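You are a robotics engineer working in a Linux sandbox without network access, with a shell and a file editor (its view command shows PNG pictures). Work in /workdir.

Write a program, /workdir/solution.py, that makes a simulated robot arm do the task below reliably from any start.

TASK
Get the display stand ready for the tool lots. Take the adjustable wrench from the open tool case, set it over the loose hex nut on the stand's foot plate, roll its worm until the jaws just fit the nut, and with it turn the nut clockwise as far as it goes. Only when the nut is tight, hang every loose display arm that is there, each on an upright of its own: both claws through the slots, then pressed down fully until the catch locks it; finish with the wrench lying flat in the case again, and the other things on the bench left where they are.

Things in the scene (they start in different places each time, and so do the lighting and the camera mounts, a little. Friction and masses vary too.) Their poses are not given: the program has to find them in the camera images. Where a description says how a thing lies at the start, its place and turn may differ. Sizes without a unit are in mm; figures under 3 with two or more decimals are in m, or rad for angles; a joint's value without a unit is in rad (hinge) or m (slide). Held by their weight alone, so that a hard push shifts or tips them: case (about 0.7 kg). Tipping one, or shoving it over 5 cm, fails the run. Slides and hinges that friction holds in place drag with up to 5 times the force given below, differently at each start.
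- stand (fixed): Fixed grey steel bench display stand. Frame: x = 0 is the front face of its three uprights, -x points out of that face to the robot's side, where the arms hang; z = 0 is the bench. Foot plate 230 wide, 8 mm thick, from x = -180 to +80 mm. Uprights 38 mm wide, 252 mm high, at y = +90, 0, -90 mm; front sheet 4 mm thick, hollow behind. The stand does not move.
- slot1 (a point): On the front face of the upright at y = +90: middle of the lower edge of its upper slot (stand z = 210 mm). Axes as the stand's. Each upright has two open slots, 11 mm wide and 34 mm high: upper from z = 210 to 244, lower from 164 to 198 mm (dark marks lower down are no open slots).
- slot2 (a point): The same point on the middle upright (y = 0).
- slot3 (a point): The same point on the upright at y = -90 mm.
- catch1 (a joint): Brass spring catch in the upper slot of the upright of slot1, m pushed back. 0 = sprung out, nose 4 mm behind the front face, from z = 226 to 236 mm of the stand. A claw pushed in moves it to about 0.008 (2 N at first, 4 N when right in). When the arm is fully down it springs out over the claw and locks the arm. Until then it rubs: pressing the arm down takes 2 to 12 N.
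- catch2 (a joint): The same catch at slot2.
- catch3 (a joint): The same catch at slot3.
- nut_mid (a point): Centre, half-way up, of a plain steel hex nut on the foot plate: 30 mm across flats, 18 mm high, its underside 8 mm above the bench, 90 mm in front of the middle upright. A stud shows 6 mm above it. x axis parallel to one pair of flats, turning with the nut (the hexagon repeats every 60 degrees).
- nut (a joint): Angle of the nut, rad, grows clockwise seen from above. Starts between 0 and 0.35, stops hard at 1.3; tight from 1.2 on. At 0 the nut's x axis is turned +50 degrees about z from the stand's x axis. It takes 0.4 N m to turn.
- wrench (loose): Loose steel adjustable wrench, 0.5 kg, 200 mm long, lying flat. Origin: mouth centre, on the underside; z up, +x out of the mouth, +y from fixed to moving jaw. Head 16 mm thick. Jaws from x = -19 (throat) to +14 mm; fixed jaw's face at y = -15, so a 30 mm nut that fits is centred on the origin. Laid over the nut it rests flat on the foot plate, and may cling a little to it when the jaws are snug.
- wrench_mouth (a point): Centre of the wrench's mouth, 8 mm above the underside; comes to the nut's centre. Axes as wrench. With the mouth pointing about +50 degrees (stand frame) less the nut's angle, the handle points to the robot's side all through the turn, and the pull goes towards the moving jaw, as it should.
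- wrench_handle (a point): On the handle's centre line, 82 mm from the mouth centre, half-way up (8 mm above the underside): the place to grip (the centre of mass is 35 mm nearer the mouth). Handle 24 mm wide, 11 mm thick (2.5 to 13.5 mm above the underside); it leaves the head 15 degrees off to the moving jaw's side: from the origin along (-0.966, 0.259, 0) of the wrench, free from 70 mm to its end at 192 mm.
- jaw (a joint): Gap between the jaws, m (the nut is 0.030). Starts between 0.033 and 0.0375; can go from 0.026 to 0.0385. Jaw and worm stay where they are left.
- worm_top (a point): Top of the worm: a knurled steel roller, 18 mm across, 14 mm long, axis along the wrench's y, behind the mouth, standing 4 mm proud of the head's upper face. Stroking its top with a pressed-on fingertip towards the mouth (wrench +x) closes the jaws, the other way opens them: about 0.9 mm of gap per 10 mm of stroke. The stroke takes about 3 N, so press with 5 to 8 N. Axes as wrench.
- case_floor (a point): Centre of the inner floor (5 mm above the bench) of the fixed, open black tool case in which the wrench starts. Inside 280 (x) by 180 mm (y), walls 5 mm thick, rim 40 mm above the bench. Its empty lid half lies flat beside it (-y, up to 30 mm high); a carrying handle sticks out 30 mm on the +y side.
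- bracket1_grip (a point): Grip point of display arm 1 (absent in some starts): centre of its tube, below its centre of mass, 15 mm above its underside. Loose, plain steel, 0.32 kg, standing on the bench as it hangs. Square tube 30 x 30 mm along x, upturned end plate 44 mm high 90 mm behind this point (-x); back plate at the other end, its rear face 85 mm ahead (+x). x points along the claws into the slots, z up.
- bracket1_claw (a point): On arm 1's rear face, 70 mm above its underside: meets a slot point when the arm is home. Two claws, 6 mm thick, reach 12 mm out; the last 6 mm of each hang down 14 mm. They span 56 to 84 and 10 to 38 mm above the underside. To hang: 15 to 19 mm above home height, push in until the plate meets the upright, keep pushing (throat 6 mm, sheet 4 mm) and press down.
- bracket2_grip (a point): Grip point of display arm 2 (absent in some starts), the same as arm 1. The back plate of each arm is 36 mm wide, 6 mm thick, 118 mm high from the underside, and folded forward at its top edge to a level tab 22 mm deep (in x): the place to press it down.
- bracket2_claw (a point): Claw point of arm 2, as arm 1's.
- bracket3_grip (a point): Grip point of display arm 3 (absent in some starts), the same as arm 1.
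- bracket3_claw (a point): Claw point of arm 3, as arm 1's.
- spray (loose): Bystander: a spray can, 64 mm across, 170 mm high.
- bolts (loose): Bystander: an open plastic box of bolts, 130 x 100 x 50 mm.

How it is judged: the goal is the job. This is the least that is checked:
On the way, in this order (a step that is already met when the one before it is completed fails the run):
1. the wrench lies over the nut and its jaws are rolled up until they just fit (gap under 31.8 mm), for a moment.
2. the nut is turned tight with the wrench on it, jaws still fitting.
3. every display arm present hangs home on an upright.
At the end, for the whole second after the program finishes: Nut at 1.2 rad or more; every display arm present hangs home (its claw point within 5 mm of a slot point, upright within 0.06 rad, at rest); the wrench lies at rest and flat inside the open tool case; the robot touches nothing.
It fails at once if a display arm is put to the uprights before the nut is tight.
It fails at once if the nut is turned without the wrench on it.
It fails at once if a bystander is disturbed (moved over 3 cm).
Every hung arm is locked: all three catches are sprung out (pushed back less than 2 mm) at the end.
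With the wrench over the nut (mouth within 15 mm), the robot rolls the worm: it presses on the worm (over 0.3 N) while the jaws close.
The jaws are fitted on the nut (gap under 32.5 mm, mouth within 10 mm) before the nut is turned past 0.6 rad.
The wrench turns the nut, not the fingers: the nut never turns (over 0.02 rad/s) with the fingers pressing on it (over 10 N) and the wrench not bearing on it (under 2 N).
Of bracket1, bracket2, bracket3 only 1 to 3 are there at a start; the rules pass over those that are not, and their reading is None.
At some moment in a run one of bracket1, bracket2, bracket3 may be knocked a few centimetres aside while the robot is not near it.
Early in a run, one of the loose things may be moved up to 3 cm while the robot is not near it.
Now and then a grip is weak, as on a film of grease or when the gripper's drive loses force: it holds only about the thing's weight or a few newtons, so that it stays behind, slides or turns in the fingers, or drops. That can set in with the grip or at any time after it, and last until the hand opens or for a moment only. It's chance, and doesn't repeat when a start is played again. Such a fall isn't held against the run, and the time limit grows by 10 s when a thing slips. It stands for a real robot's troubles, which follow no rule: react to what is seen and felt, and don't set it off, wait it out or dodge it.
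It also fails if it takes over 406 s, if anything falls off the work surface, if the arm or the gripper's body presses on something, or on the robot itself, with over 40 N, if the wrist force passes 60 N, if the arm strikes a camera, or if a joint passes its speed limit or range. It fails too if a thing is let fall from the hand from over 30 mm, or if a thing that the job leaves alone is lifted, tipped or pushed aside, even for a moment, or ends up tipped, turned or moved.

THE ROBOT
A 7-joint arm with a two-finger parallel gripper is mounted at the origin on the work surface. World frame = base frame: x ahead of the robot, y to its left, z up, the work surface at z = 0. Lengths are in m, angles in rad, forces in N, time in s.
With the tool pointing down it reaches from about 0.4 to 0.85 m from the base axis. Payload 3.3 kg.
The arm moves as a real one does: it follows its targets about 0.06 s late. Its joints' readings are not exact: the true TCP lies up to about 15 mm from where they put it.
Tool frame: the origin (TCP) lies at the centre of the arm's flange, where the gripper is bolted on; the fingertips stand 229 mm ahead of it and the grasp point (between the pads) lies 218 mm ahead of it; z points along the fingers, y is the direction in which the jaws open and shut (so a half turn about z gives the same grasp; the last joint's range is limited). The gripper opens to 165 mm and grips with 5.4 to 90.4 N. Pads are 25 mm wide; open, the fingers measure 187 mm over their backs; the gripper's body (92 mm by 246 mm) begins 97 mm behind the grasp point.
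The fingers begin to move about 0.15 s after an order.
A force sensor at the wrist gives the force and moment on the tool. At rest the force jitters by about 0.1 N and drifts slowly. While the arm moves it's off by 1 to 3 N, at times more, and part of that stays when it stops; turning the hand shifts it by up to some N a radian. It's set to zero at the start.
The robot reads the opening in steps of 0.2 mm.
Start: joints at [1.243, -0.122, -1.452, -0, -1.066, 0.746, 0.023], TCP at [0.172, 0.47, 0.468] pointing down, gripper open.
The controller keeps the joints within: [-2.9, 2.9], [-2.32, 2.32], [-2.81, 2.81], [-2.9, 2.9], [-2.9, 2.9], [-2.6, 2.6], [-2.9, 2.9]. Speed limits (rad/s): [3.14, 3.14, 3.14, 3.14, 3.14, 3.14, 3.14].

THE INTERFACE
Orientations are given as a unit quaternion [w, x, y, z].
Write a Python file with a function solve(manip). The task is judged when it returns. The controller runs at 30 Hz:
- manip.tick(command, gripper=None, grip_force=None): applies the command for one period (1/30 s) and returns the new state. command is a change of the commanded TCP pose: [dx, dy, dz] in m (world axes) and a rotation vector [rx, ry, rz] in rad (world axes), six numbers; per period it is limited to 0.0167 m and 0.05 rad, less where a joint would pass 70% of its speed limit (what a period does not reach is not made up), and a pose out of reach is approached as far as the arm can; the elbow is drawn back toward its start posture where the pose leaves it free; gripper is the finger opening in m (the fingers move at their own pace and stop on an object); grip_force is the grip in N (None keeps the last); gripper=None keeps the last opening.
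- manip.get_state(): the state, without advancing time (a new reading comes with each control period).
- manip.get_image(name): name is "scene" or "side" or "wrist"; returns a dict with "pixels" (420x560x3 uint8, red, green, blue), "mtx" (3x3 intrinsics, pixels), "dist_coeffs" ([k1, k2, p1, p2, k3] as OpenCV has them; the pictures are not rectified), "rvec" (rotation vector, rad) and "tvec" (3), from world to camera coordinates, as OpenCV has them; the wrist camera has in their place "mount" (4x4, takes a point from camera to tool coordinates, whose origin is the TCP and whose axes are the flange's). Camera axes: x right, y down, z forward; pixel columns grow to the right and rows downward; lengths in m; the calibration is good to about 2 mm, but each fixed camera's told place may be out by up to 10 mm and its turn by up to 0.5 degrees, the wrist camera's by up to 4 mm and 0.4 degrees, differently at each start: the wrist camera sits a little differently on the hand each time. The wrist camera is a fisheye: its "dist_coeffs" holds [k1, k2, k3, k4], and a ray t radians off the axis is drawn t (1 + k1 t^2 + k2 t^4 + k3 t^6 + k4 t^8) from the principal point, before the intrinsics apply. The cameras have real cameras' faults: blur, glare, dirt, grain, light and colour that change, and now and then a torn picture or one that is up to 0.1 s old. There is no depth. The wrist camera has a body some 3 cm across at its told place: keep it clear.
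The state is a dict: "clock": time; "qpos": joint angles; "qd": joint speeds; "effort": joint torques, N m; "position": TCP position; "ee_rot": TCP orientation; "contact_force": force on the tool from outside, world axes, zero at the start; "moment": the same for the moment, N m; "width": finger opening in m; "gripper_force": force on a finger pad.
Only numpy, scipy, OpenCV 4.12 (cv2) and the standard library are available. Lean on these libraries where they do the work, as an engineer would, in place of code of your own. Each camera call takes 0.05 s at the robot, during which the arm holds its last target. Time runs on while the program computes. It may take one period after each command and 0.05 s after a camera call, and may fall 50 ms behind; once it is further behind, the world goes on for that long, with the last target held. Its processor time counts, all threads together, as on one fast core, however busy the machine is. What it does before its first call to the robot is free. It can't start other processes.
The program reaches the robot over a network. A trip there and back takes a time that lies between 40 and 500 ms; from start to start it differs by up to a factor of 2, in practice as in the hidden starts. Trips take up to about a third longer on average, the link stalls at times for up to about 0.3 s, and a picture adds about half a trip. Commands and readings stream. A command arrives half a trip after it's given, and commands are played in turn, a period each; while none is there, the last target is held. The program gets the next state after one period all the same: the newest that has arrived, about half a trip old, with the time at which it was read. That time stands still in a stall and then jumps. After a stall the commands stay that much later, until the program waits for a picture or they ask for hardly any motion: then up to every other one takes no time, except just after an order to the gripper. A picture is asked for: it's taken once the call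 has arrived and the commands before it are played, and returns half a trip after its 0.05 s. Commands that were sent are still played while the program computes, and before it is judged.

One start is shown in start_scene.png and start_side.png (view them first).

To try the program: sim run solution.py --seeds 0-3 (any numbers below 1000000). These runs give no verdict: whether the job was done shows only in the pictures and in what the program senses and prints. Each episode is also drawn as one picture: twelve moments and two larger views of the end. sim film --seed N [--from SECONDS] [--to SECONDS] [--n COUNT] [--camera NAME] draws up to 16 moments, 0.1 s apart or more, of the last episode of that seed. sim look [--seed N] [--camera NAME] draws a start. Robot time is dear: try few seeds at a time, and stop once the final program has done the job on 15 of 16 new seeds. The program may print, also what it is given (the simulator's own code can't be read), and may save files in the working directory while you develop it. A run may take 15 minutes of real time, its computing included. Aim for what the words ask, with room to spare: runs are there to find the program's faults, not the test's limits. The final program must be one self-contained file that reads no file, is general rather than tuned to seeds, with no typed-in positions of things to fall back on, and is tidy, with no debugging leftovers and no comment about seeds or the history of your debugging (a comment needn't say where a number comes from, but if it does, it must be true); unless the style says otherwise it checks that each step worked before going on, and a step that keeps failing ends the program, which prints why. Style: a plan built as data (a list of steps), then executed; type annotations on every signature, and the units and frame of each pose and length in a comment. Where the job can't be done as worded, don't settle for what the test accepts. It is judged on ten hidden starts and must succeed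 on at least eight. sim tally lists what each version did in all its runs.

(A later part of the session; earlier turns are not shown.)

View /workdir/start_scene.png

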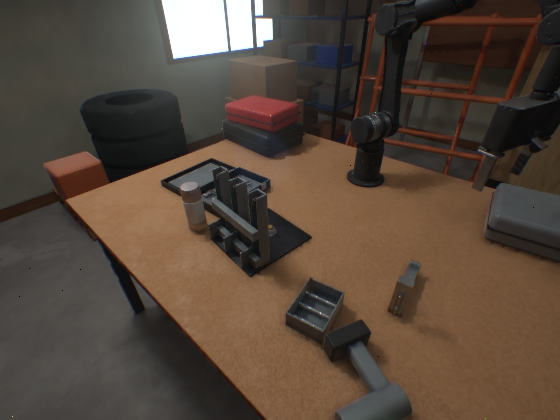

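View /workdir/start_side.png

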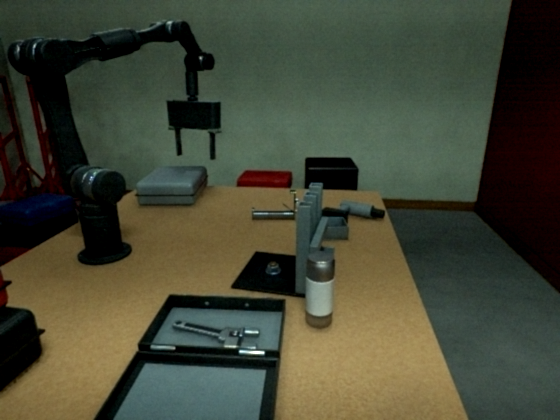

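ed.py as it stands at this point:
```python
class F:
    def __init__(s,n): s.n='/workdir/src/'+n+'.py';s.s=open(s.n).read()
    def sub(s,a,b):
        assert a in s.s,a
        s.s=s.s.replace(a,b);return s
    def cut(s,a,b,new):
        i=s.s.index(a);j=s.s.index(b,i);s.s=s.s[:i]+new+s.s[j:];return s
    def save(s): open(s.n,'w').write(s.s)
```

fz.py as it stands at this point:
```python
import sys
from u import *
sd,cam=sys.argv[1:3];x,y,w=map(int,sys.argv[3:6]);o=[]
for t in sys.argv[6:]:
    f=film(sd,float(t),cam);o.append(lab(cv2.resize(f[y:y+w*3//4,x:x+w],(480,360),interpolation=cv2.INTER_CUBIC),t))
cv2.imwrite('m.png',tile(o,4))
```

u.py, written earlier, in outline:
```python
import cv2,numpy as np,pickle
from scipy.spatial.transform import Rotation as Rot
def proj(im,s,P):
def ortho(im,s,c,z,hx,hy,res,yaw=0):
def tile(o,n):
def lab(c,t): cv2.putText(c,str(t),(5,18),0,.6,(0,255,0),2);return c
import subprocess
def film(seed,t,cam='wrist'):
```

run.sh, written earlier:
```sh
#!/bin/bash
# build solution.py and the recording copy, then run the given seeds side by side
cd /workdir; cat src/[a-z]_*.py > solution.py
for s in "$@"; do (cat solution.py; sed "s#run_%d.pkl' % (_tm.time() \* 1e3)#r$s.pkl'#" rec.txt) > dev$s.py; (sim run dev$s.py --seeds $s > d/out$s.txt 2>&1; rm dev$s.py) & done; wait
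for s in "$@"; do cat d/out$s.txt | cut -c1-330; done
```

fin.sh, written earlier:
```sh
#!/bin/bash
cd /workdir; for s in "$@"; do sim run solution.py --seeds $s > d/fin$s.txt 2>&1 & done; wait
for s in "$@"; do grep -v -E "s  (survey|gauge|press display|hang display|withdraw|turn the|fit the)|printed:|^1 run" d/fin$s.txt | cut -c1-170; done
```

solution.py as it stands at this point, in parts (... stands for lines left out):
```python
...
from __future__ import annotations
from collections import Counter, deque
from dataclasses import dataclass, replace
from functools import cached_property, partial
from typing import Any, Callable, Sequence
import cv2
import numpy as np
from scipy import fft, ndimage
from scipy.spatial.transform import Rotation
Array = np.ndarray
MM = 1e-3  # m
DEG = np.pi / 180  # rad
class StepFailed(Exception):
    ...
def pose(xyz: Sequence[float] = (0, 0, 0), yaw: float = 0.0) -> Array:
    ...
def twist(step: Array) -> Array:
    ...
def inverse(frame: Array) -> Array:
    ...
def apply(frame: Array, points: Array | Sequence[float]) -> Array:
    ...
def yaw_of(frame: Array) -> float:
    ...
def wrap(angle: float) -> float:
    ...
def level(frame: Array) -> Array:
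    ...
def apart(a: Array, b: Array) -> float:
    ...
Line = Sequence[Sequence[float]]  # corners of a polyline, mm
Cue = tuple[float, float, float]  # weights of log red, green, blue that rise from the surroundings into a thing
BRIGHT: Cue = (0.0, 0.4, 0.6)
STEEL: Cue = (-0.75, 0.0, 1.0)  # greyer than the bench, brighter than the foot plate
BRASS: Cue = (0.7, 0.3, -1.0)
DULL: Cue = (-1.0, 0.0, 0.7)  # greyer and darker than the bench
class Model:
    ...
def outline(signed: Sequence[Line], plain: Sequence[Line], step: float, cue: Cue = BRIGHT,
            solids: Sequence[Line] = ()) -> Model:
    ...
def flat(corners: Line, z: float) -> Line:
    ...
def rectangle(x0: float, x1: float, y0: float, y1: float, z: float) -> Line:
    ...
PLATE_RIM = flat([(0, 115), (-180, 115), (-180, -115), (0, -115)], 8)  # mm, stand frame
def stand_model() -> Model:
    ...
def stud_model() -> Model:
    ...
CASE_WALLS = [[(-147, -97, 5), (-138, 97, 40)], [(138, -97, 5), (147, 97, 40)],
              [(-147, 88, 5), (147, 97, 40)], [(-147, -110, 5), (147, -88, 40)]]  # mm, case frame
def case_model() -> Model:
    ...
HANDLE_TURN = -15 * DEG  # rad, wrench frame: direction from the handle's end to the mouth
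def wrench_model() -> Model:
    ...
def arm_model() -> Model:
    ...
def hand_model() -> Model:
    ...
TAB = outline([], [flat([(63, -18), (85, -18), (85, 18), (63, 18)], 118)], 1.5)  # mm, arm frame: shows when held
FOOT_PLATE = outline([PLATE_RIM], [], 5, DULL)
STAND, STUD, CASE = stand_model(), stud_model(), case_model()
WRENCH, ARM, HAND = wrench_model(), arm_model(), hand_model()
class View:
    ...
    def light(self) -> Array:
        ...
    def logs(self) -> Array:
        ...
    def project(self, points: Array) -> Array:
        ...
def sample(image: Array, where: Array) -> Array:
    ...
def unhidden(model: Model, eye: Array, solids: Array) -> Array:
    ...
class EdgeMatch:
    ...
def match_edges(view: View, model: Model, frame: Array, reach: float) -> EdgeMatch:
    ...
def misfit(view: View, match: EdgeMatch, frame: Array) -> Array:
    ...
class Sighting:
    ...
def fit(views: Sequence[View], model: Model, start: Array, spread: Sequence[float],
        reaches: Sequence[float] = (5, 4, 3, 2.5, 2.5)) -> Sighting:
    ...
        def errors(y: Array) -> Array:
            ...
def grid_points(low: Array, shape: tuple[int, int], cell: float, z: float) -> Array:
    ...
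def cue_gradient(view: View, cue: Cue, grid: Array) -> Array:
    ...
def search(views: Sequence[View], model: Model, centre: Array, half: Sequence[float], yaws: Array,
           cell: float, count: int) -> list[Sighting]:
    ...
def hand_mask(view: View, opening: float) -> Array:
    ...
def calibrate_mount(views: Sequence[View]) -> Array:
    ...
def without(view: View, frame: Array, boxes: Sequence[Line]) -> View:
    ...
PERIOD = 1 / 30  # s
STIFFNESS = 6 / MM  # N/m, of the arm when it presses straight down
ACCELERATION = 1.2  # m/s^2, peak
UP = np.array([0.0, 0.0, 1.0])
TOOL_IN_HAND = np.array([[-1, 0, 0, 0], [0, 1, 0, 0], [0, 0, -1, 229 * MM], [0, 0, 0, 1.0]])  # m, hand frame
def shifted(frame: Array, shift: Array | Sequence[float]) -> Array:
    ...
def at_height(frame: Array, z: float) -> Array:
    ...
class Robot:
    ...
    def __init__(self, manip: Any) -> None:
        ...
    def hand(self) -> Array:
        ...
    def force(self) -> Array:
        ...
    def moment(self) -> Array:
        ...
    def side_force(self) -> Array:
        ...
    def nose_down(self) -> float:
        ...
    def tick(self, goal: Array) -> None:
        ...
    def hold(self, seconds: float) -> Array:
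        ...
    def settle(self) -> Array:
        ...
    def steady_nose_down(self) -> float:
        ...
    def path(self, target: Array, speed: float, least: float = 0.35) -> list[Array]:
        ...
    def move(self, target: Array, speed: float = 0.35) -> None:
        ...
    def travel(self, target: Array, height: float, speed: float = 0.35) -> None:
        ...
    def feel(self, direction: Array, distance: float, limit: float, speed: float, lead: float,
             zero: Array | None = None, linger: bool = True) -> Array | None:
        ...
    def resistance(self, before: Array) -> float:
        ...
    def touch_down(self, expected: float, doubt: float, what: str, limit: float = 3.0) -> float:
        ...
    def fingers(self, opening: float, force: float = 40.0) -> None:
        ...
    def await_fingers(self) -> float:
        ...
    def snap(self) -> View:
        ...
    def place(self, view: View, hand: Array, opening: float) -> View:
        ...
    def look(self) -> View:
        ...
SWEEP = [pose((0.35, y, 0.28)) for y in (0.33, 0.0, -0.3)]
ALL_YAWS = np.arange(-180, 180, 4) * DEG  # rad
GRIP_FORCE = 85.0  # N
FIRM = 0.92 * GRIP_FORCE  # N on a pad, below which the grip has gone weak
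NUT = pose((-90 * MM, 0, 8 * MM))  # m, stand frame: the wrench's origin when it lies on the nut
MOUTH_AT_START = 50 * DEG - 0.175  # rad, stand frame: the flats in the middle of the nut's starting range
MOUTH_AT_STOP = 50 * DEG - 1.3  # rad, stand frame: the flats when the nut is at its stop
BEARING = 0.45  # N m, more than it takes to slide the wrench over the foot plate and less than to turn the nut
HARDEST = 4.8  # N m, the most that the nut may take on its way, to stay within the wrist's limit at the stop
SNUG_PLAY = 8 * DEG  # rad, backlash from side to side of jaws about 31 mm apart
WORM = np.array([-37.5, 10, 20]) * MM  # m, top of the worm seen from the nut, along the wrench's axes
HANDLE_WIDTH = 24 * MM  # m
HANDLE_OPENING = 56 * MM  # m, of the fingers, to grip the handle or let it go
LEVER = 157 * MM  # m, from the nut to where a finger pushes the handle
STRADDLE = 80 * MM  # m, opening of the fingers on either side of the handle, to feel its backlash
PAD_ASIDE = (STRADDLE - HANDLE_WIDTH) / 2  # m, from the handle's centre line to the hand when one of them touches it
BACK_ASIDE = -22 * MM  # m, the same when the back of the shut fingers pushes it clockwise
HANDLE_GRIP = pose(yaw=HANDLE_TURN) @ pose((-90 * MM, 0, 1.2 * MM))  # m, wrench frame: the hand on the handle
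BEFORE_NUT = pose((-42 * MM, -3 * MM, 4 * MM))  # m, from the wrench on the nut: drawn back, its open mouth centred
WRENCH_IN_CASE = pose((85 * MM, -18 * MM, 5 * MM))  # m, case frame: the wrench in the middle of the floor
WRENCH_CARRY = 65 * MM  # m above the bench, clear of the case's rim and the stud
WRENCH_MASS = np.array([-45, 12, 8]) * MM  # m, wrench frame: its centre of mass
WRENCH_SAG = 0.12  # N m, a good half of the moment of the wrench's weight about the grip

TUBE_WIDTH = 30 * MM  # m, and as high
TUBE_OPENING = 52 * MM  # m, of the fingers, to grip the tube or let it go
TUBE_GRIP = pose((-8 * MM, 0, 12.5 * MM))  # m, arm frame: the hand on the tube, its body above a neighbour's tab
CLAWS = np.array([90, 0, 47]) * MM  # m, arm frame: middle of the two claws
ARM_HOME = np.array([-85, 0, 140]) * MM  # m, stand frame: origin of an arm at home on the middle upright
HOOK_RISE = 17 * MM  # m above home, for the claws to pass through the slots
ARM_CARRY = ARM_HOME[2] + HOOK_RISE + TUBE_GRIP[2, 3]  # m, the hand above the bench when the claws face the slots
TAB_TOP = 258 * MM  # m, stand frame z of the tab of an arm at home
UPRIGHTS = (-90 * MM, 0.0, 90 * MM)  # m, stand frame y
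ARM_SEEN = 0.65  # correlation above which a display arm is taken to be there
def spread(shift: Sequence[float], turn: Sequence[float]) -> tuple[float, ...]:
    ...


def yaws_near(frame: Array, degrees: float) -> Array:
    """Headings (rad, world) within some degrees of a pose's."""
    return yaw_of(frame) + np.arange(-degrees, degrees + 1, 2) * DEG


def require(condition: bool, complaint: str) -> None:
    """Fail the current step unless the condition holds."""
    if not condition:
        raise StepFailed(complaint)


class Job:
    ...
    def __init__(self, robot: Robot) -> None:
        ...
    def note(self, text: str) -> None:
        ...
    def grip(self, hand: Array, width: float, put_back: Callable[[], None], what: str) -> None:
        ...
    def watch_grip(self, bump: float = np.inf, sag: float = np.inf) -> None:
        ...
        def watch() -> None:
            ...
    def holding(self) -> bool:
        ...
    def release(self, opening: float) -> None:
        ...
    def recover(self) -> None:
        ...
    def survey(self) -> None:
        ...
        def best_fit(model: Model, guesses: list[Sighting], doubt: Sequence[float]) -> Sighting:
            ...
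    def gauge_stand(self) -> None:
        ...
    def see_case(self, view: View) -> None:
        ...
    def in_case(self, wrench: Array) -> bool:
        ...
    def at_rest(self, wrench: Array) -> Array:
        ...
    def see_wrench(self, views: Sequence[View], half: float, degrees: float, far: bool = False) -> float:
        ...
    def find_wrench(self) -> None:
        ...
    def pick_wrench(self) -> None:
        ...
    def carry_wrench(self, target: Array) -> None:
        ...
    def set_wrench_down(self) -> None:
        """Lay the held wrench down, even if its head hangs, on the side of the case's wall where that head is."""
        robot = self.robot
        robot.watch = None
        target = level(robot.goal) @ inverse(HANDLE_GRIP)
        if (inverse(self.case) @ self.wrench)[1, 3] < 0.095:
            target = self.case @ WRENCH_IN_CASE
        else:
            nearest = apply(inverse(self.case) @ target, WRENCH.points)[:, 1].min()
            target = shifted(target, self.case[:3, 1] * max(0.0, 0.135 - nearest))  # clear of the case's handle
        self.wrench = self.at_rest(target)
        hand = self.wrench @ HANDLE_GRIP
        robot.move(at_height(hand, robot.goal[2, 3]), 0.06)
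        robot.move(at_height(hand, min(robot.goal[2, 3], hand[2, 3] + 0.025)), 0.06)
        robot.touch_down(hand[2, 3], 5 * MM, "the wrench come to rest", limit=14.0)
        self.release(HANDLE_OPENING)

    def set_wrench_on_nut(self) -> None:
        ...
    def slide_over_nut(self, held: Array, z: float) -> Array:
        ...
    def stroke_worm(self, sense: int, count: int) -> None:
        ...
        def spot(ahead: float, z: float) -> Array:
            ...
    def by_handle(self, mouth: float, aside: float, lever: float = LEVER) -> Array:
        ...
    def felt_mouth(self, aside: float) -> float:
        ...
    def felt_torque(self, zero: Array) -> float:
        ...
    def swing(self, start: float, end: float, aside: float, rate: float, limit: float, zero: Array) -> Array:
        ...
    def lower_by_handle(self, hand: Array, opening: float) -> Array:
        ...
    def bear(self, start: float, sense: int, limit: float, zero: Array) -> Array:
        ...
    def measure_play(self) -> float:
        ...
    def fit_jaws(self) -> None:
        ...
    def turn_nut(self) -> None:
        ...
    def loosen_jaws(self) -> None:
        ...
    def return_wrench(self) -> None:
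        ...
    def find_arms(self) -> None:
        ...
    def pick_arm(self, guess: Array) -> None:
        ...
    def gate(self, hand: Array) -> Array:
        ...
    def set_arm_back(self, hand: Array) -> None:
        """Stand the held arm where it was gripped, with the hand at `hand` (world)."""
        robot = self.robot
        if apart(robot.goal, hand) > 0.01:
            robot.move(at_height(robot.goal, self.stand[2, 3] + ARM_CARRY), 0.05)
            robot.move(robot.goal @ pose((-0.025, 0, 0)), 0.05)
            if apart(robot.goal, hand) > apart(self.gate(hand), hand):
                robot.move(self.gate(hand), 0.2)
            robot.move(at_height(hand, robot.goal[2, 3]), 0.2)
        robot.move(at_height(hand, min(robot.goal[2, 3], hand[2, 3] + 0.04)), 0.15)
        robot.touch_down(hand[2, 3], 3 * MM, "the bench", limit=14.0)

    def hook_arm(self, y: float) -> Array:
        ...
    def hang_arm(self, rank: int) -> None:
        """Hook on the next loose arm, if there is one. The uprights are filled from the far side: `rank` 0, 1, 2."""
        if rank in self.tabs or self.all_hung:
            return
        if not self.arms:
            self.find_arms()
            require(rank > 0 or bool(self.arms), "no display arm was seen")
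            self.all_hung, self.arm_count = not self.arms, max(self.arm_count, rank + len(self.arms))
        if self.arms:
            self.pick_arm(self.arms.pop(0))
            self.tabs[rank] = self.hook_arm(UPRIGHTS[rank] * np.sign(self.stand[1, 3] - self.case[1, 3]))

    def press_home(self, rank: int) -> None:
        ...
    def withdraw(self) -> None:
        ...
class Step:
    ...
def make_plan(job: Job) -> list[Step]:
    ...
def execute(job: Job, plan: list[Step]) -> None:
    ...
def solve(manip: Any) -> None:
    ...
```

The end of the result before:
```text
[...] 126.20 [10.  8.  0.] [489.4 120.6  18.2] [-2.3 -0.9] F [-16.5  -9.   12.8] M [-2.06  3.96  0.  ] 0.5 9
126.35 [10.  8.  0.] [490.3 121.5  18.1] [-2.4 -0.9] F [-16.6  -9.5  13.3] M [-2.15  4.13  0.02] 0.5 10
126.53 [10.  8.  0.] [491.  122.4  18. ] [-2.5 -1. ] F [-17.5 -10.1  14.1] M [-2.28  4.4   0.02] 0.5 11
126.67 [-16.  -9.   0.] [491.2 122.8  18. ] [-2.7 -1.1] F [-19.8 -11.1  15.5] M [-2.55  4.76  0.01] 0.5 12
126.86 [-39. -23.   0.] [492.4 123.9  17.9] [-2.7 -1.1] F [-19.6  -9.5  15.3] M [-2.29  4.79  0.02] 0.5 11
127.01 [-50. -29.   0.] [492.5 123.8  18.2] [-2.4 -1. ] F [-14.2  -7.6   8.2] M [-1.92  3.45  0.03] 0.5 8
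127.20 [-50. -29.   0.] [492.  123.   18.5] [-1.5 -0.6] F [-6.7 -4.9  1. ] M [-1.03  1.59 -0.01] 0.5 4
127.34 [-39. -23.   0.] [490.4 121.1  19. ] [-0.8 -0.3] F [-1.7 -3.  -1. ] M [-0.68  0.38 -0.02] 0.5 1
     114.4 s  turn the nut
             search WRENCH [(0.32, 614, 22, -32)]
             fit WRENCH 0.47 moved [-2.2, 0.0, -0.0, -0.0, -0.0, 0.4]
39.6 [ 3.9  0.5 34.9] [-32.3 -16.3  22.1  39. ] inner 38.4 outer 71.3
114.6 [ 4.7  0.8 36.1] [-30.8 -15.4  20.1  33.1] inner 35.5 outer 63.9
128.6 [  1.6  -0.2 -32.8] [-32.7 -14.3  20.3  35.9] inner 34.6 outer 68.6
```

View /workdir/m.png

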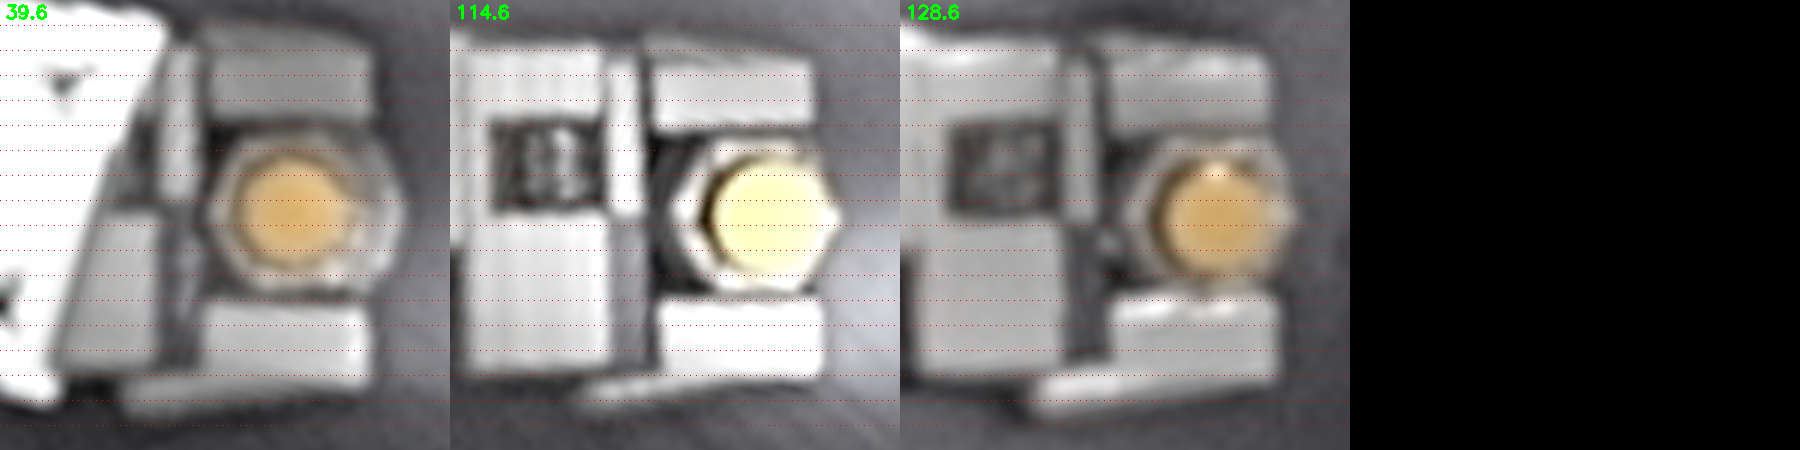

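```bash
cd /workdir && python3 - <<'E'
from ed import F
F('e_job').sub("min(robot.goal[2, 3], hand[2, 3] + 0.025)), 0.06)","min(robot.goal[2, 3] + 2 * MM, hand[2, 3] + 0.025)), 0.06)  # just clear").sub("min(robot.goal[2, 3], hand[2, 3] + 0.04)), 0.15)","min(robot.goal[2, 3] + 2 * MM, hand[2, 3] + 0.04)), 0.15)  # just clear").save()
E
cat src/[a-z]_*.py > solution.py; awk 'length>120{print FILENAME":"FNR}' solution.py; md5sum solution.py; ./fin.sh 200 201 202 203
```

```text
735dcab7809f199c6605fbe2227897c1  solution.py
seed 200: ran (193.47 s, 0.87 s of it while the program computed)
  peaks (forces smoothed over 0.04 s; joint_speed as a share of its limit): {'wrist_N': 25.78, 'joint_speed': 0.39}
      13.7 s  set the wrench on the nut
      65.4 s  backlash 4.5 degrees
      79.9 s  wrench turned to -29.5 degrees, torque from 1.8 to 3.1 N m
      79.9 s  return the wrench
     120.5 s  the wrench is seen lying in the case
     127.5 s  2 loose display arm(s)
     155.6 s  tab pressed to +0.2 mm of its home height
     185.4 s  tab pressed to +0.1 mm of its home height
     190.8 s  0 loose display arm(s)
     191.9 s  done
seed 200 drawn, picture: /workdir/pics/film_44_200.png
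seed 201: ran (188.7 s, 0.91 s of it while the program computed)
  peaks (forces smoothed over 0.04 s; joint_speed as a share of its limit): {'wrist_N': 26.58, 'joint_speed': 0.37}
      13.2 s  set the wrench on the nut
      32.2 s  the fixed jaw's tip met the nut
      67.3 s  backlash 19.0 degrees
      95.7 s  backlash 1.2 degrees
     110.0 s  wrench turned to -31.2 degrees, torque from 1.8 to 3.0 N m
     110.0 s  return the wrench
     149.0 s  the wrench is seen lying in the case
     155.6 s  1 loose display arm(s)
     181.3 s  tab pressed to +0.2 mm of its home height
     186.2 s  0 loose display arm(s)
     187.2 s  done
seed 201 drawn, picture: /workdir/pics/film_43_201.png
seed 202: ran (186.67 s, 0.92 s of it while the program computed)
  peaks (forces smoothed over 0.04 s; joint_speed as a share of its limit): {'wrist_N': 26.49, 'joint_speed': 0.39}
      13.0 s  set the wrench on the nut
      62.6 s  backlash 2.8 degrees
      77.6 s  wrench turned to -32.1 degrees, torque from 1.9 to 3.1 N m
      77.6 s  return the wrench
     116.7 s  the wrench is seen lying in the case
     123.2 s  2 loose display arm(s)
     149.8 s  tab pressed to +0.2 mm of its home height
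     179.2 s  tab pressed to +0.2 mm of its home height
     184.2 s  0 loose display arm(s)
     185.2 s  done
seed 202 drawn, picture: /workdir/pics/film_45_202.png
seed 203: ran (205.06 s, 1.0 s of it while the program computed)
  peaks (forces smoothed over 0.04 s; joint_speed as a share of its limit): {'wrist_N': 30.03, 'joint_speed': 0.4}
      14.6 s  set the wrench on the nut
      67.3 s  backlash 13.6 degrees
      93.4 s  backlash 1.4 degrees
     107.1 s  wrench turned to -29.8 degrees, torque from 2.2 to 3.4 N m
     107.1 s  return the wrench
     131.0 s  failed: the grip went weak
     136.7 s  return the wrench
     162.1 s  the wrench is seen lying in the case
     168.8 s  1 loose display arm(s)
     196.7 s  tab pressed to +0.2 mm of its home height
     202.5 s  0 loose display arm(s)
     203.5 s  done
seed 203 drawn, picture: /workdir/pics/film_42_203.png
```

```bash
cd /workdir && ./fin.sh 204 205 206 207
```

```text
seed 204: ran (272.5 s, 0.92 s of it while the program computed)
  peaks (forces smoothed over 0.04 s; joint_speed as a share of its limit): {'wrist_N': 27.52, 'joint_speed': 0.42}
      14.0 s  set the wrench on the nut
      34.1 s  the fixed jaw's tip met the nut
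      70.5 s  backlash 13.4 degrees
      97.5 s  backlash 2.2 degrees
     113.0 s  wrench turned to -28.3 degrees, torque from 1.8 to 3.1 N m
     113.0 s  return the wrench
     141.9 s  failed: it turned in the fingers
     149.3 s  return the wrench
     172.5 s  the wrench is seen lying in the case
     179.7 s  3 loose display arm(s)
     208.9 s  tab pressed to +0.2 mm of its home height
     238.7 s  tab pressed to +0.1 mm of its home height
     270.0 s  tab pressed to +0.2 mm of its home height
     270.9 s  done
seed 204 drawn, picture: /workdir/pics/film_47_204.png
seed 205: ran (203.72 s, 0.88 s of it while the program computed)
  peaks (forces smoothed over 0.04 s; joint_speed as a share of its limit): {'wrist_N': 27.08, 'joint_speed': 0.4}
      14.2 s  set the wrench on the nut
      72.0 s  backlash 19.5 degrees
     102.1 s  backlash 1.5 degrees
     116.3 s  wrench turned to -29.4 degrees, torque from 1.8 to 3.2 N m
     116.3 s  return the wrench
     157.5 s  the wrench is seen lying in the case
     164.7 s  1 loose display arm(s)
     195.4 s  tab pressed to +0.2 mm of its home height
     201.0 s  0 loose display arm(s)
     202.2 s  done
seed 205 drawn, picture: /workdir/pics/film_48_205.png
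seed 206: ran (238.12 s, 1.0 s of it while the program computed)
  peaks (forces smoothed over 0.04 s; joint_speed as a share of its limit): {'wrist_N': 30.43, 'joint_speed': 0.37}
      14.9 s  set the wrench on the nut
      66.6 s  backlash 14.3 degrees
      92.2 s  backlash 1.8 degrees
     106.9 s  wrench turned to -29.8 degrees, torque from 2.3 to 3.5 N m
     106.9 s  return the wrench
     146.5 s  the wrench is seen lying in the case
     153.2 s  2 loose display arm(s)
     162.9 s  failed: the grip went weak
     166.6 s  while recovering: did not feel the bench
     174.2 s  2 loose display arm(s)
     201.1 s  tab pressed to +0.2 mm of its home height
     230.6 s  tab pressed to +0.2 mm of its home height
     235.6 s  0 loose display arm(s)
     236.6 s  done
seed 206 drawn, picture: /workdir/pics/film_49_206.png
seed 207: ran (232.38 s, 0.83 s of it while the program computed)
  peaks (forces smoothed over 0.04 s; joint_speed as a share of its limit): {'wrist_N': 24.41, 'joint_speed': 0.39}
      13.0 s  set the wrench on the nut
      63.5 s  backlash 11.9 degrees
      88.8 s  backlash 1.8 degrees
     102.9 s  wrench turned to -26.6 degrees, torque from 1.6 to 2.8 N m
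     102.9 s  return the wrench
     141.6 s  the wrench is seen lying in the case
     148.2 s  3 loose display arm(s)
     174.3 s  tab pressed to +0.2 mm of its home height
     202.1 s  tab pressed to +0.2 mm of its home height
     230.1 s  tab pressed to +0.2 mm of its home height
     230.9 s  done
seed 207 drawn, picture: /workdir/pics/film_46_207.png
```

```bash
cd /workdir && ./fin.sh 208 209 210 211
```

```text
seed 208: ran (229.55 s, 0.85 s of it while the program computed)
  peaks (forces smoothed over 0.04 s; joint_speed as a share of its limit): {'wrist_N': 30.93, 'joint_speed': 0.38}
      13.0 s  set the wrench on the nut
      62.7 s  backlash 10.7 degrees
      87.3 s  backlash 1.6 degrees
     101.9 s  wrench turned to -28.8 degrees, torque from 2.3 to 3.6 N m
     101.9 s  return the wrench
     140.4 s  the wrench is seen lying in the case
     146.8 s  3 loose display arm(s)
     172.5 s  tab pressed to +0.2 mm of its home height
     199.6 s  tab pressed to +0.2 mm of its home height
     227.2 s  tab pressed to +0.4 mm of its home height
     228.1 s  done
seed 208 drawn, picture: /workdir/pics/film_51_208.png
seed 209: ran (224.64 s, 0.92 s of it while the program computed)
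  peaks (forces smoothed over 0.04 s; joint_speed as a share of its limit): {'wrist_N': 30.08, 'joint_speed': 0.38}
      14.4 s  set the wrench on the nut
      67.9 s  backlash 8.4 degrees
      91.5 s  backlash 2.4 degrees
     107.6 s  wrench turned to -29.6 degrees, torque from 2.1 to 3.3 N m
     107.6 s  return the wrench
     149.2 s  the wrench is seen lying in the case
     156.3 s  2 loose display arm(s)
     184.9 s  tab pressed to +0.2 mm of its home height
     216.7 s  tab pressed to +0.2 mm of its home height
     221.9 s  0 loose display arm(s)
     223.1 s  done
seed 209 drawn, picture: /workdir/pics/film_52_209.png
seed 210: ran (272.42 s, 1.32 s of it while the program computed)
  peaks (forces smoothed over 0.04 s; joint_speed as a share of its limit): {'wrist_N': 26.01, 'joint_speed': 0.39}
      14.3 s  set the wrench on the nut
      23.9 s  failed: the grip went weak
      29.8 s  set the wrench on the nut
      81.6 s  backlash 0.8 degrees
      95.2 s  wrench turned to -28.3 degrees, torque from 1.2 to 2.4 N m
      95.2 s  return the wrench
     135.7 s  the wrench is seen lying in the case
     142.7 s  3 loose display arm(s)
     171.4 s  tab pressed to +0.2 mm of its home height
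     186.7 s  failed: there is no room for the fingers beside the tube
     195.0 s  2 loose display arm(s)
     207.3 s  failed: there is no room for the fingers beside the tube
     215.7 s  2 loose display arm(s)
     227.7 s  failed: there is no room for the fingers beside the tube
     236.1 s  2 loose display arm(s)
     248.0 s  failed: there is no room for the fingers beside the tube
     256.4 s  2 loose display arm(s)
     268.4 s  failed: there is no room for the fingers beside the tube
     270.8 s  giving up: could not hang display arm 2 (try 5 of 5) because there is no room for the fingers beside the tube
seed 210 drawn, picture: /workdir/pics/film_50_210.png
seed 211: ran (242.66 s, 0.82 s of it while the program computed)
  peaks (forces smoothed over 0.04 s; joint_speed as a share of its limit): {'wrist_N': 25.43, 'joint_speed': 0.4}
      14.1 s  set the wrench on the nut
      31.4 s  the fixed jaw's tip met the nut
      66.8 s  backlash 9.3 degrees
      92.0 s  backlash 0.6 degrees
     104.3 s  wrench turned to -29.0 degrees, torque from 1.1 to 2.3 N m
     104.3 s  return the wrench
     142.7 s  the wrench is seen lying in the case
     149.0 s  3 loose display arm(s)
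     176.2 s  tab pressed to +0.2 mm of its home height
     205.7 s  tab pressed to +0.1 mm of its home height
     240.4 s  tab pressed to +0.1 mm of its home height
     241.2 s  done
seed 211 drawn, picture: /workdir/pics/film_53_211.png
```

```bash
cd /workdir && python3 fz.py 210 wrist 220 130 160 5 142 175.5 181 ; cp m.png m1.png; python3 fz.py 210 scene 250 170 260 5 142 179 181; python3 -c "
import cv2,numpy as np;cv2.imwrite('m.png',np.vstack([cv2.imread('m1.png'),cv2.imread('m.png')]))"
```

View /workdir/m.png

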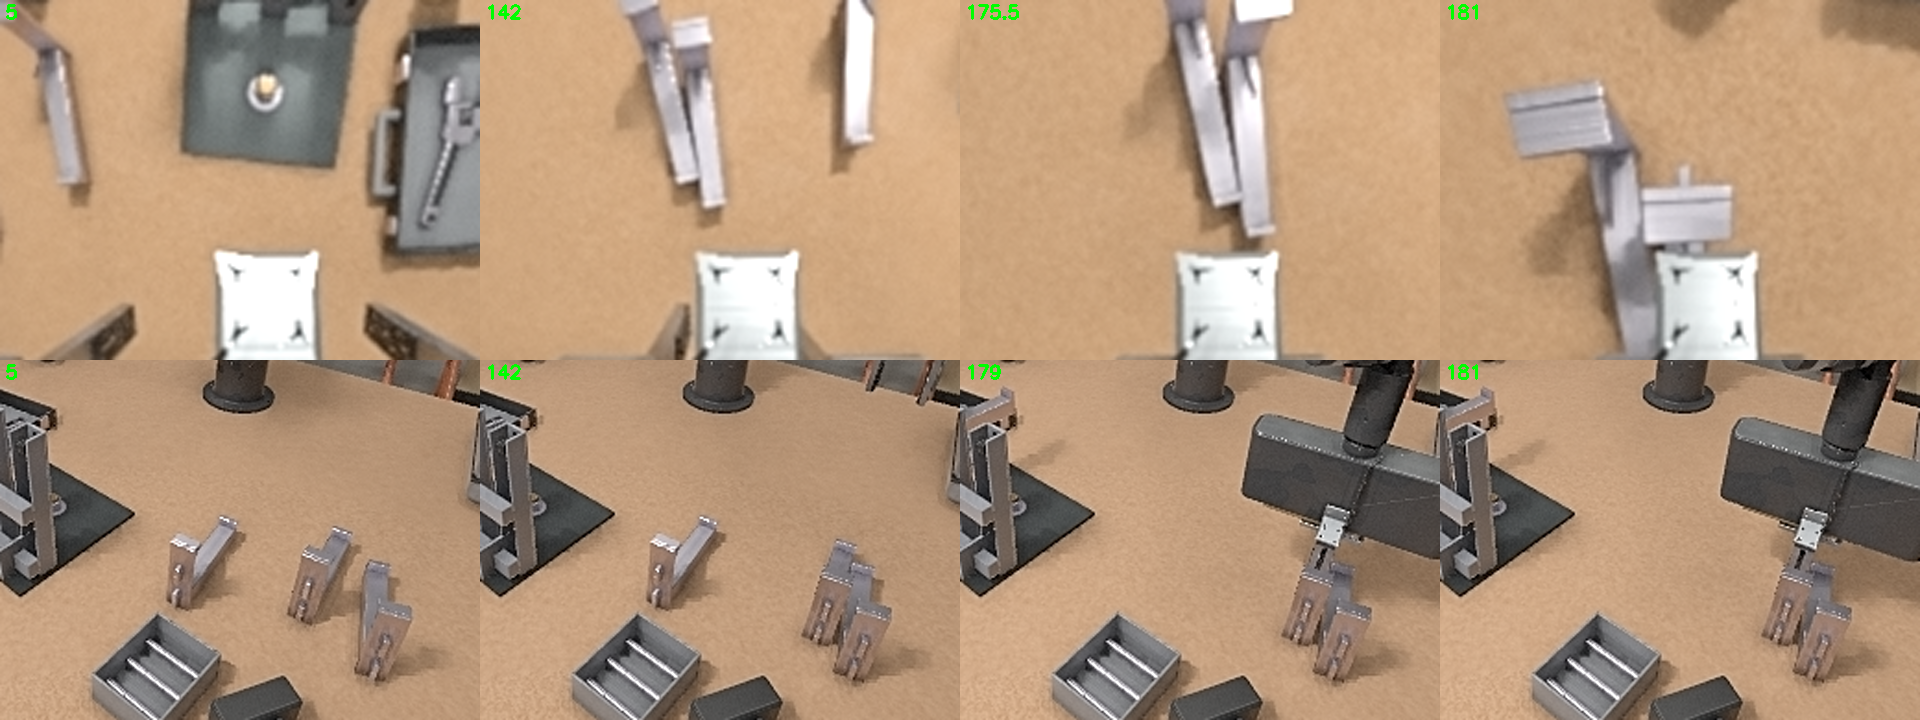

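```bash
cd /workdir && md5sum solution.py; cat src/[a-z]_*.py | md5sum; sed -n '/def find_arms/,/def gate/p' src/e_job.py; python3 - <<'E'
from u import *
ims,log=pickle.load(open('d/r108.pkl','rb'))
for t in (10,60,105,130,166,196,226):
    s=min((l[2] for l in log),key=lambda s:abs(s['clock']-t));R=Rot.from_quat(s['ee_rot'],scalar_first=True).as_matrix();H=R@np.diag([-1,1,-1])
    print(t,s['position'].round(2),round(np.degrees(np.arctan2(H[1,0],H[0,0]))),np.round(s['qpos'],2))
E
```

```text
735dcab7809f199c6605fbe2227897c1  solution.py
735dcab7809f199c6605fbe2227897c1  -
    def find_arms(self) -> None:
        """List the display arms that stand on the bench, nearest to the stand first."""
        robot, views = self.robot, []
        side = -np.sign(self.case[1, 3] - self.stand[1, 3])  # the side of the stand away from the case
        for y in (0.17, 0.3, 0.43):
            robot.travel(pose((0.3, side * y, 0.26)), 0.2)
            views.append(robot.look())
        self.arms = []
        middle = np.array([0.55, side * 0.25, self.stand[2, 3]])
        for seen in search(views, ARM, middle, (0.25, 0.4), yaws_near(self.stand, 70), 4 * MM, 12):
            offsets = [np.abs((inverse(arm) @ seen.frame)[:2, 3]) for arm in self.arms]
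            if seen.support > ARM_SEEN and not any(x < 0.17 and y < 0.028 for x, y in offsets):
                self.arms.append(seen.frame)
        self.arms.sort(key=lambda arm: side * arm[1, 3])
        self.note(f"{len(self.arms)} loose display arm(s)")

    def pick_arm(self, guess: Array) -> None:
        """Look at an arm from close by, since it may have been knocked, feel its tube's height, grip it and lift it."""
        robot = self.robot
        robot.fingers(0.0)
        aside = 0.05 * np.sign(guess[1, 3])  # so that the camera's bracket does not hide the end plate
        robot.travel(pose(guess[:3, 3] + (-0.145, aside, 0.15)), robot.goal[2, 3])
        view = robot.look()
        found = search([view], ARM, guess[:3, 3], (0.045, 0.045), yaws_near(guess, 40), 3 * MM, 1)[0]
        require(found.support > 0.5, "the display arm is no longer there")
        arm = level(fit([view], ARM, found.frame, spread((3, 3, 0.5), (0.1, 0.1, 2)), (3, 2.5, 2)).frame)
        hand = arm @ TUBE_GRIP
        robot.move(at_height(hand, robot.goal[2, 3]))
        robot.move(at_height(hand, arm[2, 3] + TUBE_WIDTH + 9 * MM))
        top = robot.touch_down(arm[2, 3] + TUBE_WIDTH, 5 * MM, "the tube")
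        hand = at_height(hand, top - TUBE_WIDTH + TUBE_GRIP[2, 3])
        for opening in (TUBE_OPENING, 43 * MM, 37 * MM):  # narrower if a finger comes down on a close neighbour
            robot.move(at_height(hand, top + 4 * MM))
            robot.fingers(opening)
            robot.await_fingers()
            if robot.feel(-UP, robot.goal[2, 3] - hand[2, 3], 6.0, 22 * MM, 7 * MM, robot.hold(0.1)) is None:
                break
        else:
            raise StepFailed("there is no room for the fingers beside the tube")
        self.grip(hand, TUBE_WIDTH, partial(self.set_arm_back, hand), "the display arm")
        robot.move(at_height(robot.goal, self.stand[2, 3] + ARM_CARRY), 0.2)

    def gate(self, hand: Array) -> Array:
10 [0.48 0.05 0.35] -2 [ 0.12 -0.17 -1.71 -0.   -1.02  0.57  0.16]
60 [ 0.44 -0.02  0.25] 23 [-0.02 -0.21 -1.94  0.   -0.99  0.43 -0.41]
105 [0.47 0.14 0.25] -22 [ 0.31 -0.07 -1.83 -0.   -0.94  0.47  0.69]
130 [0.52 0.11 0.24] -44 [ 0.22  0.03 -1.74  0.   -0.89  0.47  0.99]
166 [0.48 0.24 0.25] 10 [ 0.49  0.04 -1.72 -0.   -0.9   0.49  0.31]
196 [0.52 0.35 0.26] -4 [ 0.61  0.26 -1.47 -0.   -0.84  0.57  0.68]
226 [0.45 0.45 0.26] -14 [ 0.81  0.27 -1.44 -0.   -0.84  0.58  1.05]
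```

```bash
cd /workdir && cp solution.py d/v_second.py && python3 - <<'E'
from ed import F
f=F('e_job')
f.sub('''def require(''','''def distinct_arms(sightings: Sequence[Sighting], least: float) -> list[Array]:
    """Poses (m, world) of the sightings, best first, that pass `least` and do not lie along a better one's tube."""
    arms: list[Array] = []
    for seen in sightings:
        offsets = [np.abs((inverse(arm) @ seen.frame)[:2, 3]) for arm in arms]
        if seen.support > least and not any(x < 0.17 and y < 0.022 for x, y in offsets):
            arms.append(seen.frame)
    return arms


def require(''')
f.sub('''CLAWS = np''','''END_PLATE = pose((-92 * MM, 0, 0))  # m, arm frame: below the middle of the upturned end plate
CLAWS = np''')
f.cut('''    def find_arms''','''    def gate''','''    @property
    def side(self) -> float:
        """+1 if the side of the stand away from the case, where the loose arms are, is its left (+y), else -1."""
        return float(np.sign(self.stand[1, 3] - self.case[1, 3]))

    def find_arms(self) -> None:
        """List the display arms that stand on the bench, nearest to the stand first."""
        robot, views = self.robot, []
        for y in (0.17, 0.3, 0.43):
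            robot.travel(pose((0.3, self.side * y, 0.26)), 0.2)
            views.append(robot.look())
        middle = np.array([0.55, self.side * 0.25, self.stand[2, 3]])
        sightings = search(views, ARM, middle, (0.25, 0.4), yaws_near(self.stand, 70), 4 * MM, 12)
        self.arms = sorted(distinct_arms(sightings, ARM_SEEN), key=lambda arm: self.side * arm[1, 3])
        self.note(f"{len(self.arms)} loose display arm(s)")

    def pick_arm(self, guess: Array) -> None:
        """Look at an arm from close by, since it may have been knocked, feel its tube's height, grip it and lift it."""
        robot = self.robot
        robot.fingers(0.0)
        aside = 0.05 * self.side  # m, so that the camera's bracket does not hide the end plate
        robot.travel(pose(guess[:3, 3] + (-0.145, aside, 0.15)), robot.goal[2, 3])
        view = robot.look()
        found = distinct_arms(search([view], ARM, guess[:3, 3], (0.045, 0.045), yaws_near(guess, 40), 3 * MM, 5), 0.55)
        require(bool(found), "the display arm is no longer there")
        nearest = min(found, key=partial(apart, guess))
        arm = level(fit([view], ARM, nearest, spread((3, 3, 0.5), (0.1, 0.1, 2)), (3, 2.5, 2)).frame)
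        hand = arm @ TUBE_GRIP
        robot.move(at_height(hand, robot.goal[2, 3]))
        robot.move(at_height(hand, arm[2, 3] + TUBE_WIDTH + 9 * MM))
        top = robot.touch_down(arm[2, 3] + TUBE_WIDTH, 5 * MM, "the tube")
        hand = at_height(hand, top - TUBE_WIDTH + TUBE_GRIP[2, 3])
        for opening in (TUBE_OPENING, 40 * MM):  # narrower if a finger comes down on a close neighbour
            robot.move(at_height(hand, top + 4 * MM))
            robot.fingers(opening)
            robot.await_fingers()
            if robot.feel(-UP, robot.goal[2, 3] - hand[2, 3], 6.0, 22 * MM, 7 * MM, robot.hold(0.1)) is None:
                break
        else:
            self.drag_clear(arm, top)
            raise StepFailed("it stood too close to its neighbour, and has been dragged aside")
        self.grip(hand, TUBE_WIDTH, partial(self.set_arm_back, hand), "the display arm")
        robot.move(at_height(robot.goal, self.stand[2, 3] + ARM_CARRY), 0.2)

    def drag_clear(self, arm: Array, top: float) -> None:
        """Pinch the end plate of the arm at `arm` (world), whose tube ends at the height `top` (m), and drag the arm
        sideways towards the stand. The fingers close along the tube, so they need no room beside it."""
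        robot = self.robot
        pinch = at_height(arm @ END_PLATE @ pose((0, -3 * MM * self.side, 0), self.side * np.pi / 2), top + 3 * MM)
        robot.fingers(36 * MM)
        robot.travel(shifted(pinch, UP * 0.015), top + 0.03)
        require(robot.feel(-UP, 0.015, 6.0, 22 * MM, 7 * MM) is None, "a finger came down on the end plate")
        robot.fingers(0.0, GRIP_FORCE)
        require(1.5 * MM < robot.await_fingers() < 12 * MM, "the fingers missed the end plate")
        robot.feel(-self.side * arm[:3, 1], 32 * MM, 8.0, 25 * MM, 14 * MM)
        robot.settle()
        robot.move(level(robot.hand))
        self.release(36 * MM)
        robot.move(shifted(robot.goal, UP * 0.03))
        robot.move(at_height(arm, robot.goal[2, 3]))

''')
f.sub("UPRIGHTS[rank] * np.sign(self.stand[1, 3] - self.case[1, 3])","UPRIGHTS[rank] * self.side")
f.save()
E
awk 'length>120{print FILENAME":"FNR}' src/*.py; ./run.sh 210 | sed -n '1,2p;/hang display arm 1/,$p' | grep -v -E "fit (TAB|STAND)" | cut -c1-160
```

```text
seed 210: ran (251.41 s, 1.12 s of it while the program computed)
  peaks (forces smoothed over 0.04 s; joint_speed as a share of its limit): {'wrist_N': 26.8, 'joint_speed': 0.39}
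     120.1 s  hang display arm 1
             search ARM [(0.9, 560, 226, 1), (0.81, 480, 418, 7), (0.77, 512, 466, 11), (0.52, 616, 226, 1), (0.49, 800, 462, 43), (0.47, 600, 30, -19)]
     127.0 s  3 loose display arm(s)
             search ARM [(0.92, 563, 226, 3), (0.51, 515, 220, 15)]
             fit ARM 0.43 moved [2.3, 1.8, 0.1, -0.0, 0.0, 1.6]
             catch 145.7 2.23 way 29.2
     149.7 s  press display arm 1 home
     155.8 s  tab pressed to +0.2 mm of its home height
     155.8 s  hang display arm 2
             search ARM [(0.86, 483, 421, 7), (0.74, 510, 463, 11)]
             fit ARM 0.45 moved [2.6, -1.7, 0.1, 0.0, 0.0, -0.5]
     180.4 s  failed: it stood too close to its neighbour, and has been dragged aside
     182.7 s  hang display arm 2
             search ARM [(0.95, 484, 390, 5), (0.94, 512, 466, 13), (0.5, 800, 462, 43), (0.49, 596, 30, -19), (0.49, 532, 394, 5), (0.47, 564, 478, 15)]
     188.6 s  2 loose display arm(s)
             search ARM [(0.94, 487, 390, 5), (0.61, 529, 396, 5)]
             fit ARM 0.42 moved [0.7, -3.8, 0.1, 0.0, 0.0, -0.4]
             catch 207.3 2.31 way 26.0
     211.5 s  press display arm 2 home
     217.6 s  tab pressed to +0.1 mm of its home height
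     217.6 s  hang display arm 3
             search ARM [(0.95, 515, 469, 11), (0.65, 554, 478, 11)]
             fit ARM 0.43 moved [0.3, 2.5, 0.1, 0.0, 0.0, 1.1]
             catch 238.6 2.27 way 28.2
     242.7 s  press display arm 3 home
     248.8 s  tab pressed to +0.2 mm of its home height
     248.8 s  withdraw with every display arm hung
     249.8 s  done
seed 210 drawn, picture: /workdir/pics/film_54_210.png
1 run
```

```bash
cd /workdir && python3 - <<'E'
from ed import F
F('e_job').sub('''whose tube ends at the height `top` (m), and drag the arm
        sideways''','''its tube's top at the height `top` (m), and drag the arm
        sideways''').save()
E
cat src/[a-z]_*.py > solution.py; awk 'length>120{print FILENAME":"FNR}' solution.py; md5sum solution.py; ./fin.sh 300 301 302 303
```

```text
e552093c85ec5abae972a6bab0094ec8  solution.py
seed 300: ran (235.88 s, 0.77 s of it while the program computed)
  peaks (forces smoothed over 0.04 s; joint_speed as a share of its limit): {'wrist_N': 29.08, 'joint_speed': 0.39}
      13.1 s  set the wrench on the nut
      66.5 s  backlash 16.7 degrees
      92.2 s  backlash 0.6 degrees
     105.6 s  wrench turned to -28.0 degrees, torque from 2.1 to 3.4 N m
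     105.6 s  return the wrench
     144.5 s  the wrench is seen lying in the case
     151.1 s  3 loose display arm(s)
     177.2 s  tab pressed to +0.2 mm of its home height
     205.0 s  tab pressed to +0.2 mm of its home height
     233.6 s  tab pressed to +0.3 mm of its home height
     234.3 s  done
seed 300 drawn, picture: /workdir/pics/film_58_300.png
seed 301: ran (240.22 s, 0.86 s of it while the program computed)
  peaks (forces smoothed over 0.04 s; joint_speed as a share of its limit): {'wrist_N': 26.49, 'joint_speed': 0.45}
      12.8 s  set the wrench on the nut
      31.0 s  the fixed jaw's tip met the nut
      34.0 s  the fixed jaw's tip met the nut
      68.3 s  backlash 4.9 degrees
      82.3 s  wrench turned to -30.5 degrees, torque from 1.9 to 3.1 N m
      82.3 s  return the wrench
     120.9 s  the wrench is seen lying in the case
     127.4 s  3 loose display arm(s)
     153.4 s  tab pressed to +0.2 mm of its home height
     182.1 s  tab pressed to +0.1 mm of its home height
     193.9 s  failed: the grip went weak
     197.4 s  while recovering: did not feel the bench
     205.4 s  1 loose display arm(s)
     238.0 s  tab pressed to +0.1 mm of its home height
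     238.7 s  done
seed 301 drawn, picture: /workdir/pics/film_56_301.png
seed 302: ran (261.81 s, 0.86 s of it while the program computed)
  peaks (forces smoothed over 0.04 s; joint_speed as a share of its limit): {'wrist_N': 25.55, 'joint_speed': 0.39}
      14.4 s  set the wrench on the nut
      65.6 s  backlash 14.5 degrees
      91.3 s  backlash 1.8 degrees
     105.5 s  wrench turned to -28.9 degrees, torque from 1.5 to 2.7 N m
     105.5 s  return the wrench
     144.2 s  the wrench is seen lying in the case
     150.7 s  3 loose display arm(s)
     176.3 s  tab pressed to +0.2 mm of its home height
     204.2 s  tab pressed to +0.2 mm of its home height
     217.9 s  failed: the grip went weak
     232.1 s  1 loose display arm(s)
     259.6 s  tab pressed to +0.2 mm of its home height
     260.3 s  done
seed 302 drawn, picture: /workdir/pics/film_57_302.png
seed 303: ran (213.47 s, 1.16 s of it while the program computed)
  peaks (forces smoothed over 0.04 s; joint_speed as a share of its limit): {'wrist_N': 25.86, 'joint_speed': 0.7}
      14.0 s  set the wrench on the nut
      19.3 s  failed: the wrench was not seen
      21.4 s  set the wrench on the nut
      38.8 s  failed: it turned in the fingers
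      49.6 s  set the wrench on the nut
      99.2 s  backlash 2.2 degrees
     114.3 s  wrench turned to -30.6 degrees, torque from 1.6 to 2.8 N m
     114.3 s  return the wrench
     142.1 s  failed: it turned in the fingers
     149.8 s  return the wrench
     171.2 s  the wrench is seen lying in the case
     177.2 s  1 loose display arm(s)
     205.3 s  tab pressed to +0.2 mm of its home height
     210.9 s  0 loose display arm(s)
     211.9 s  done
seed 303 drawn, picture: /workdir/pics/film_55_303.png
```

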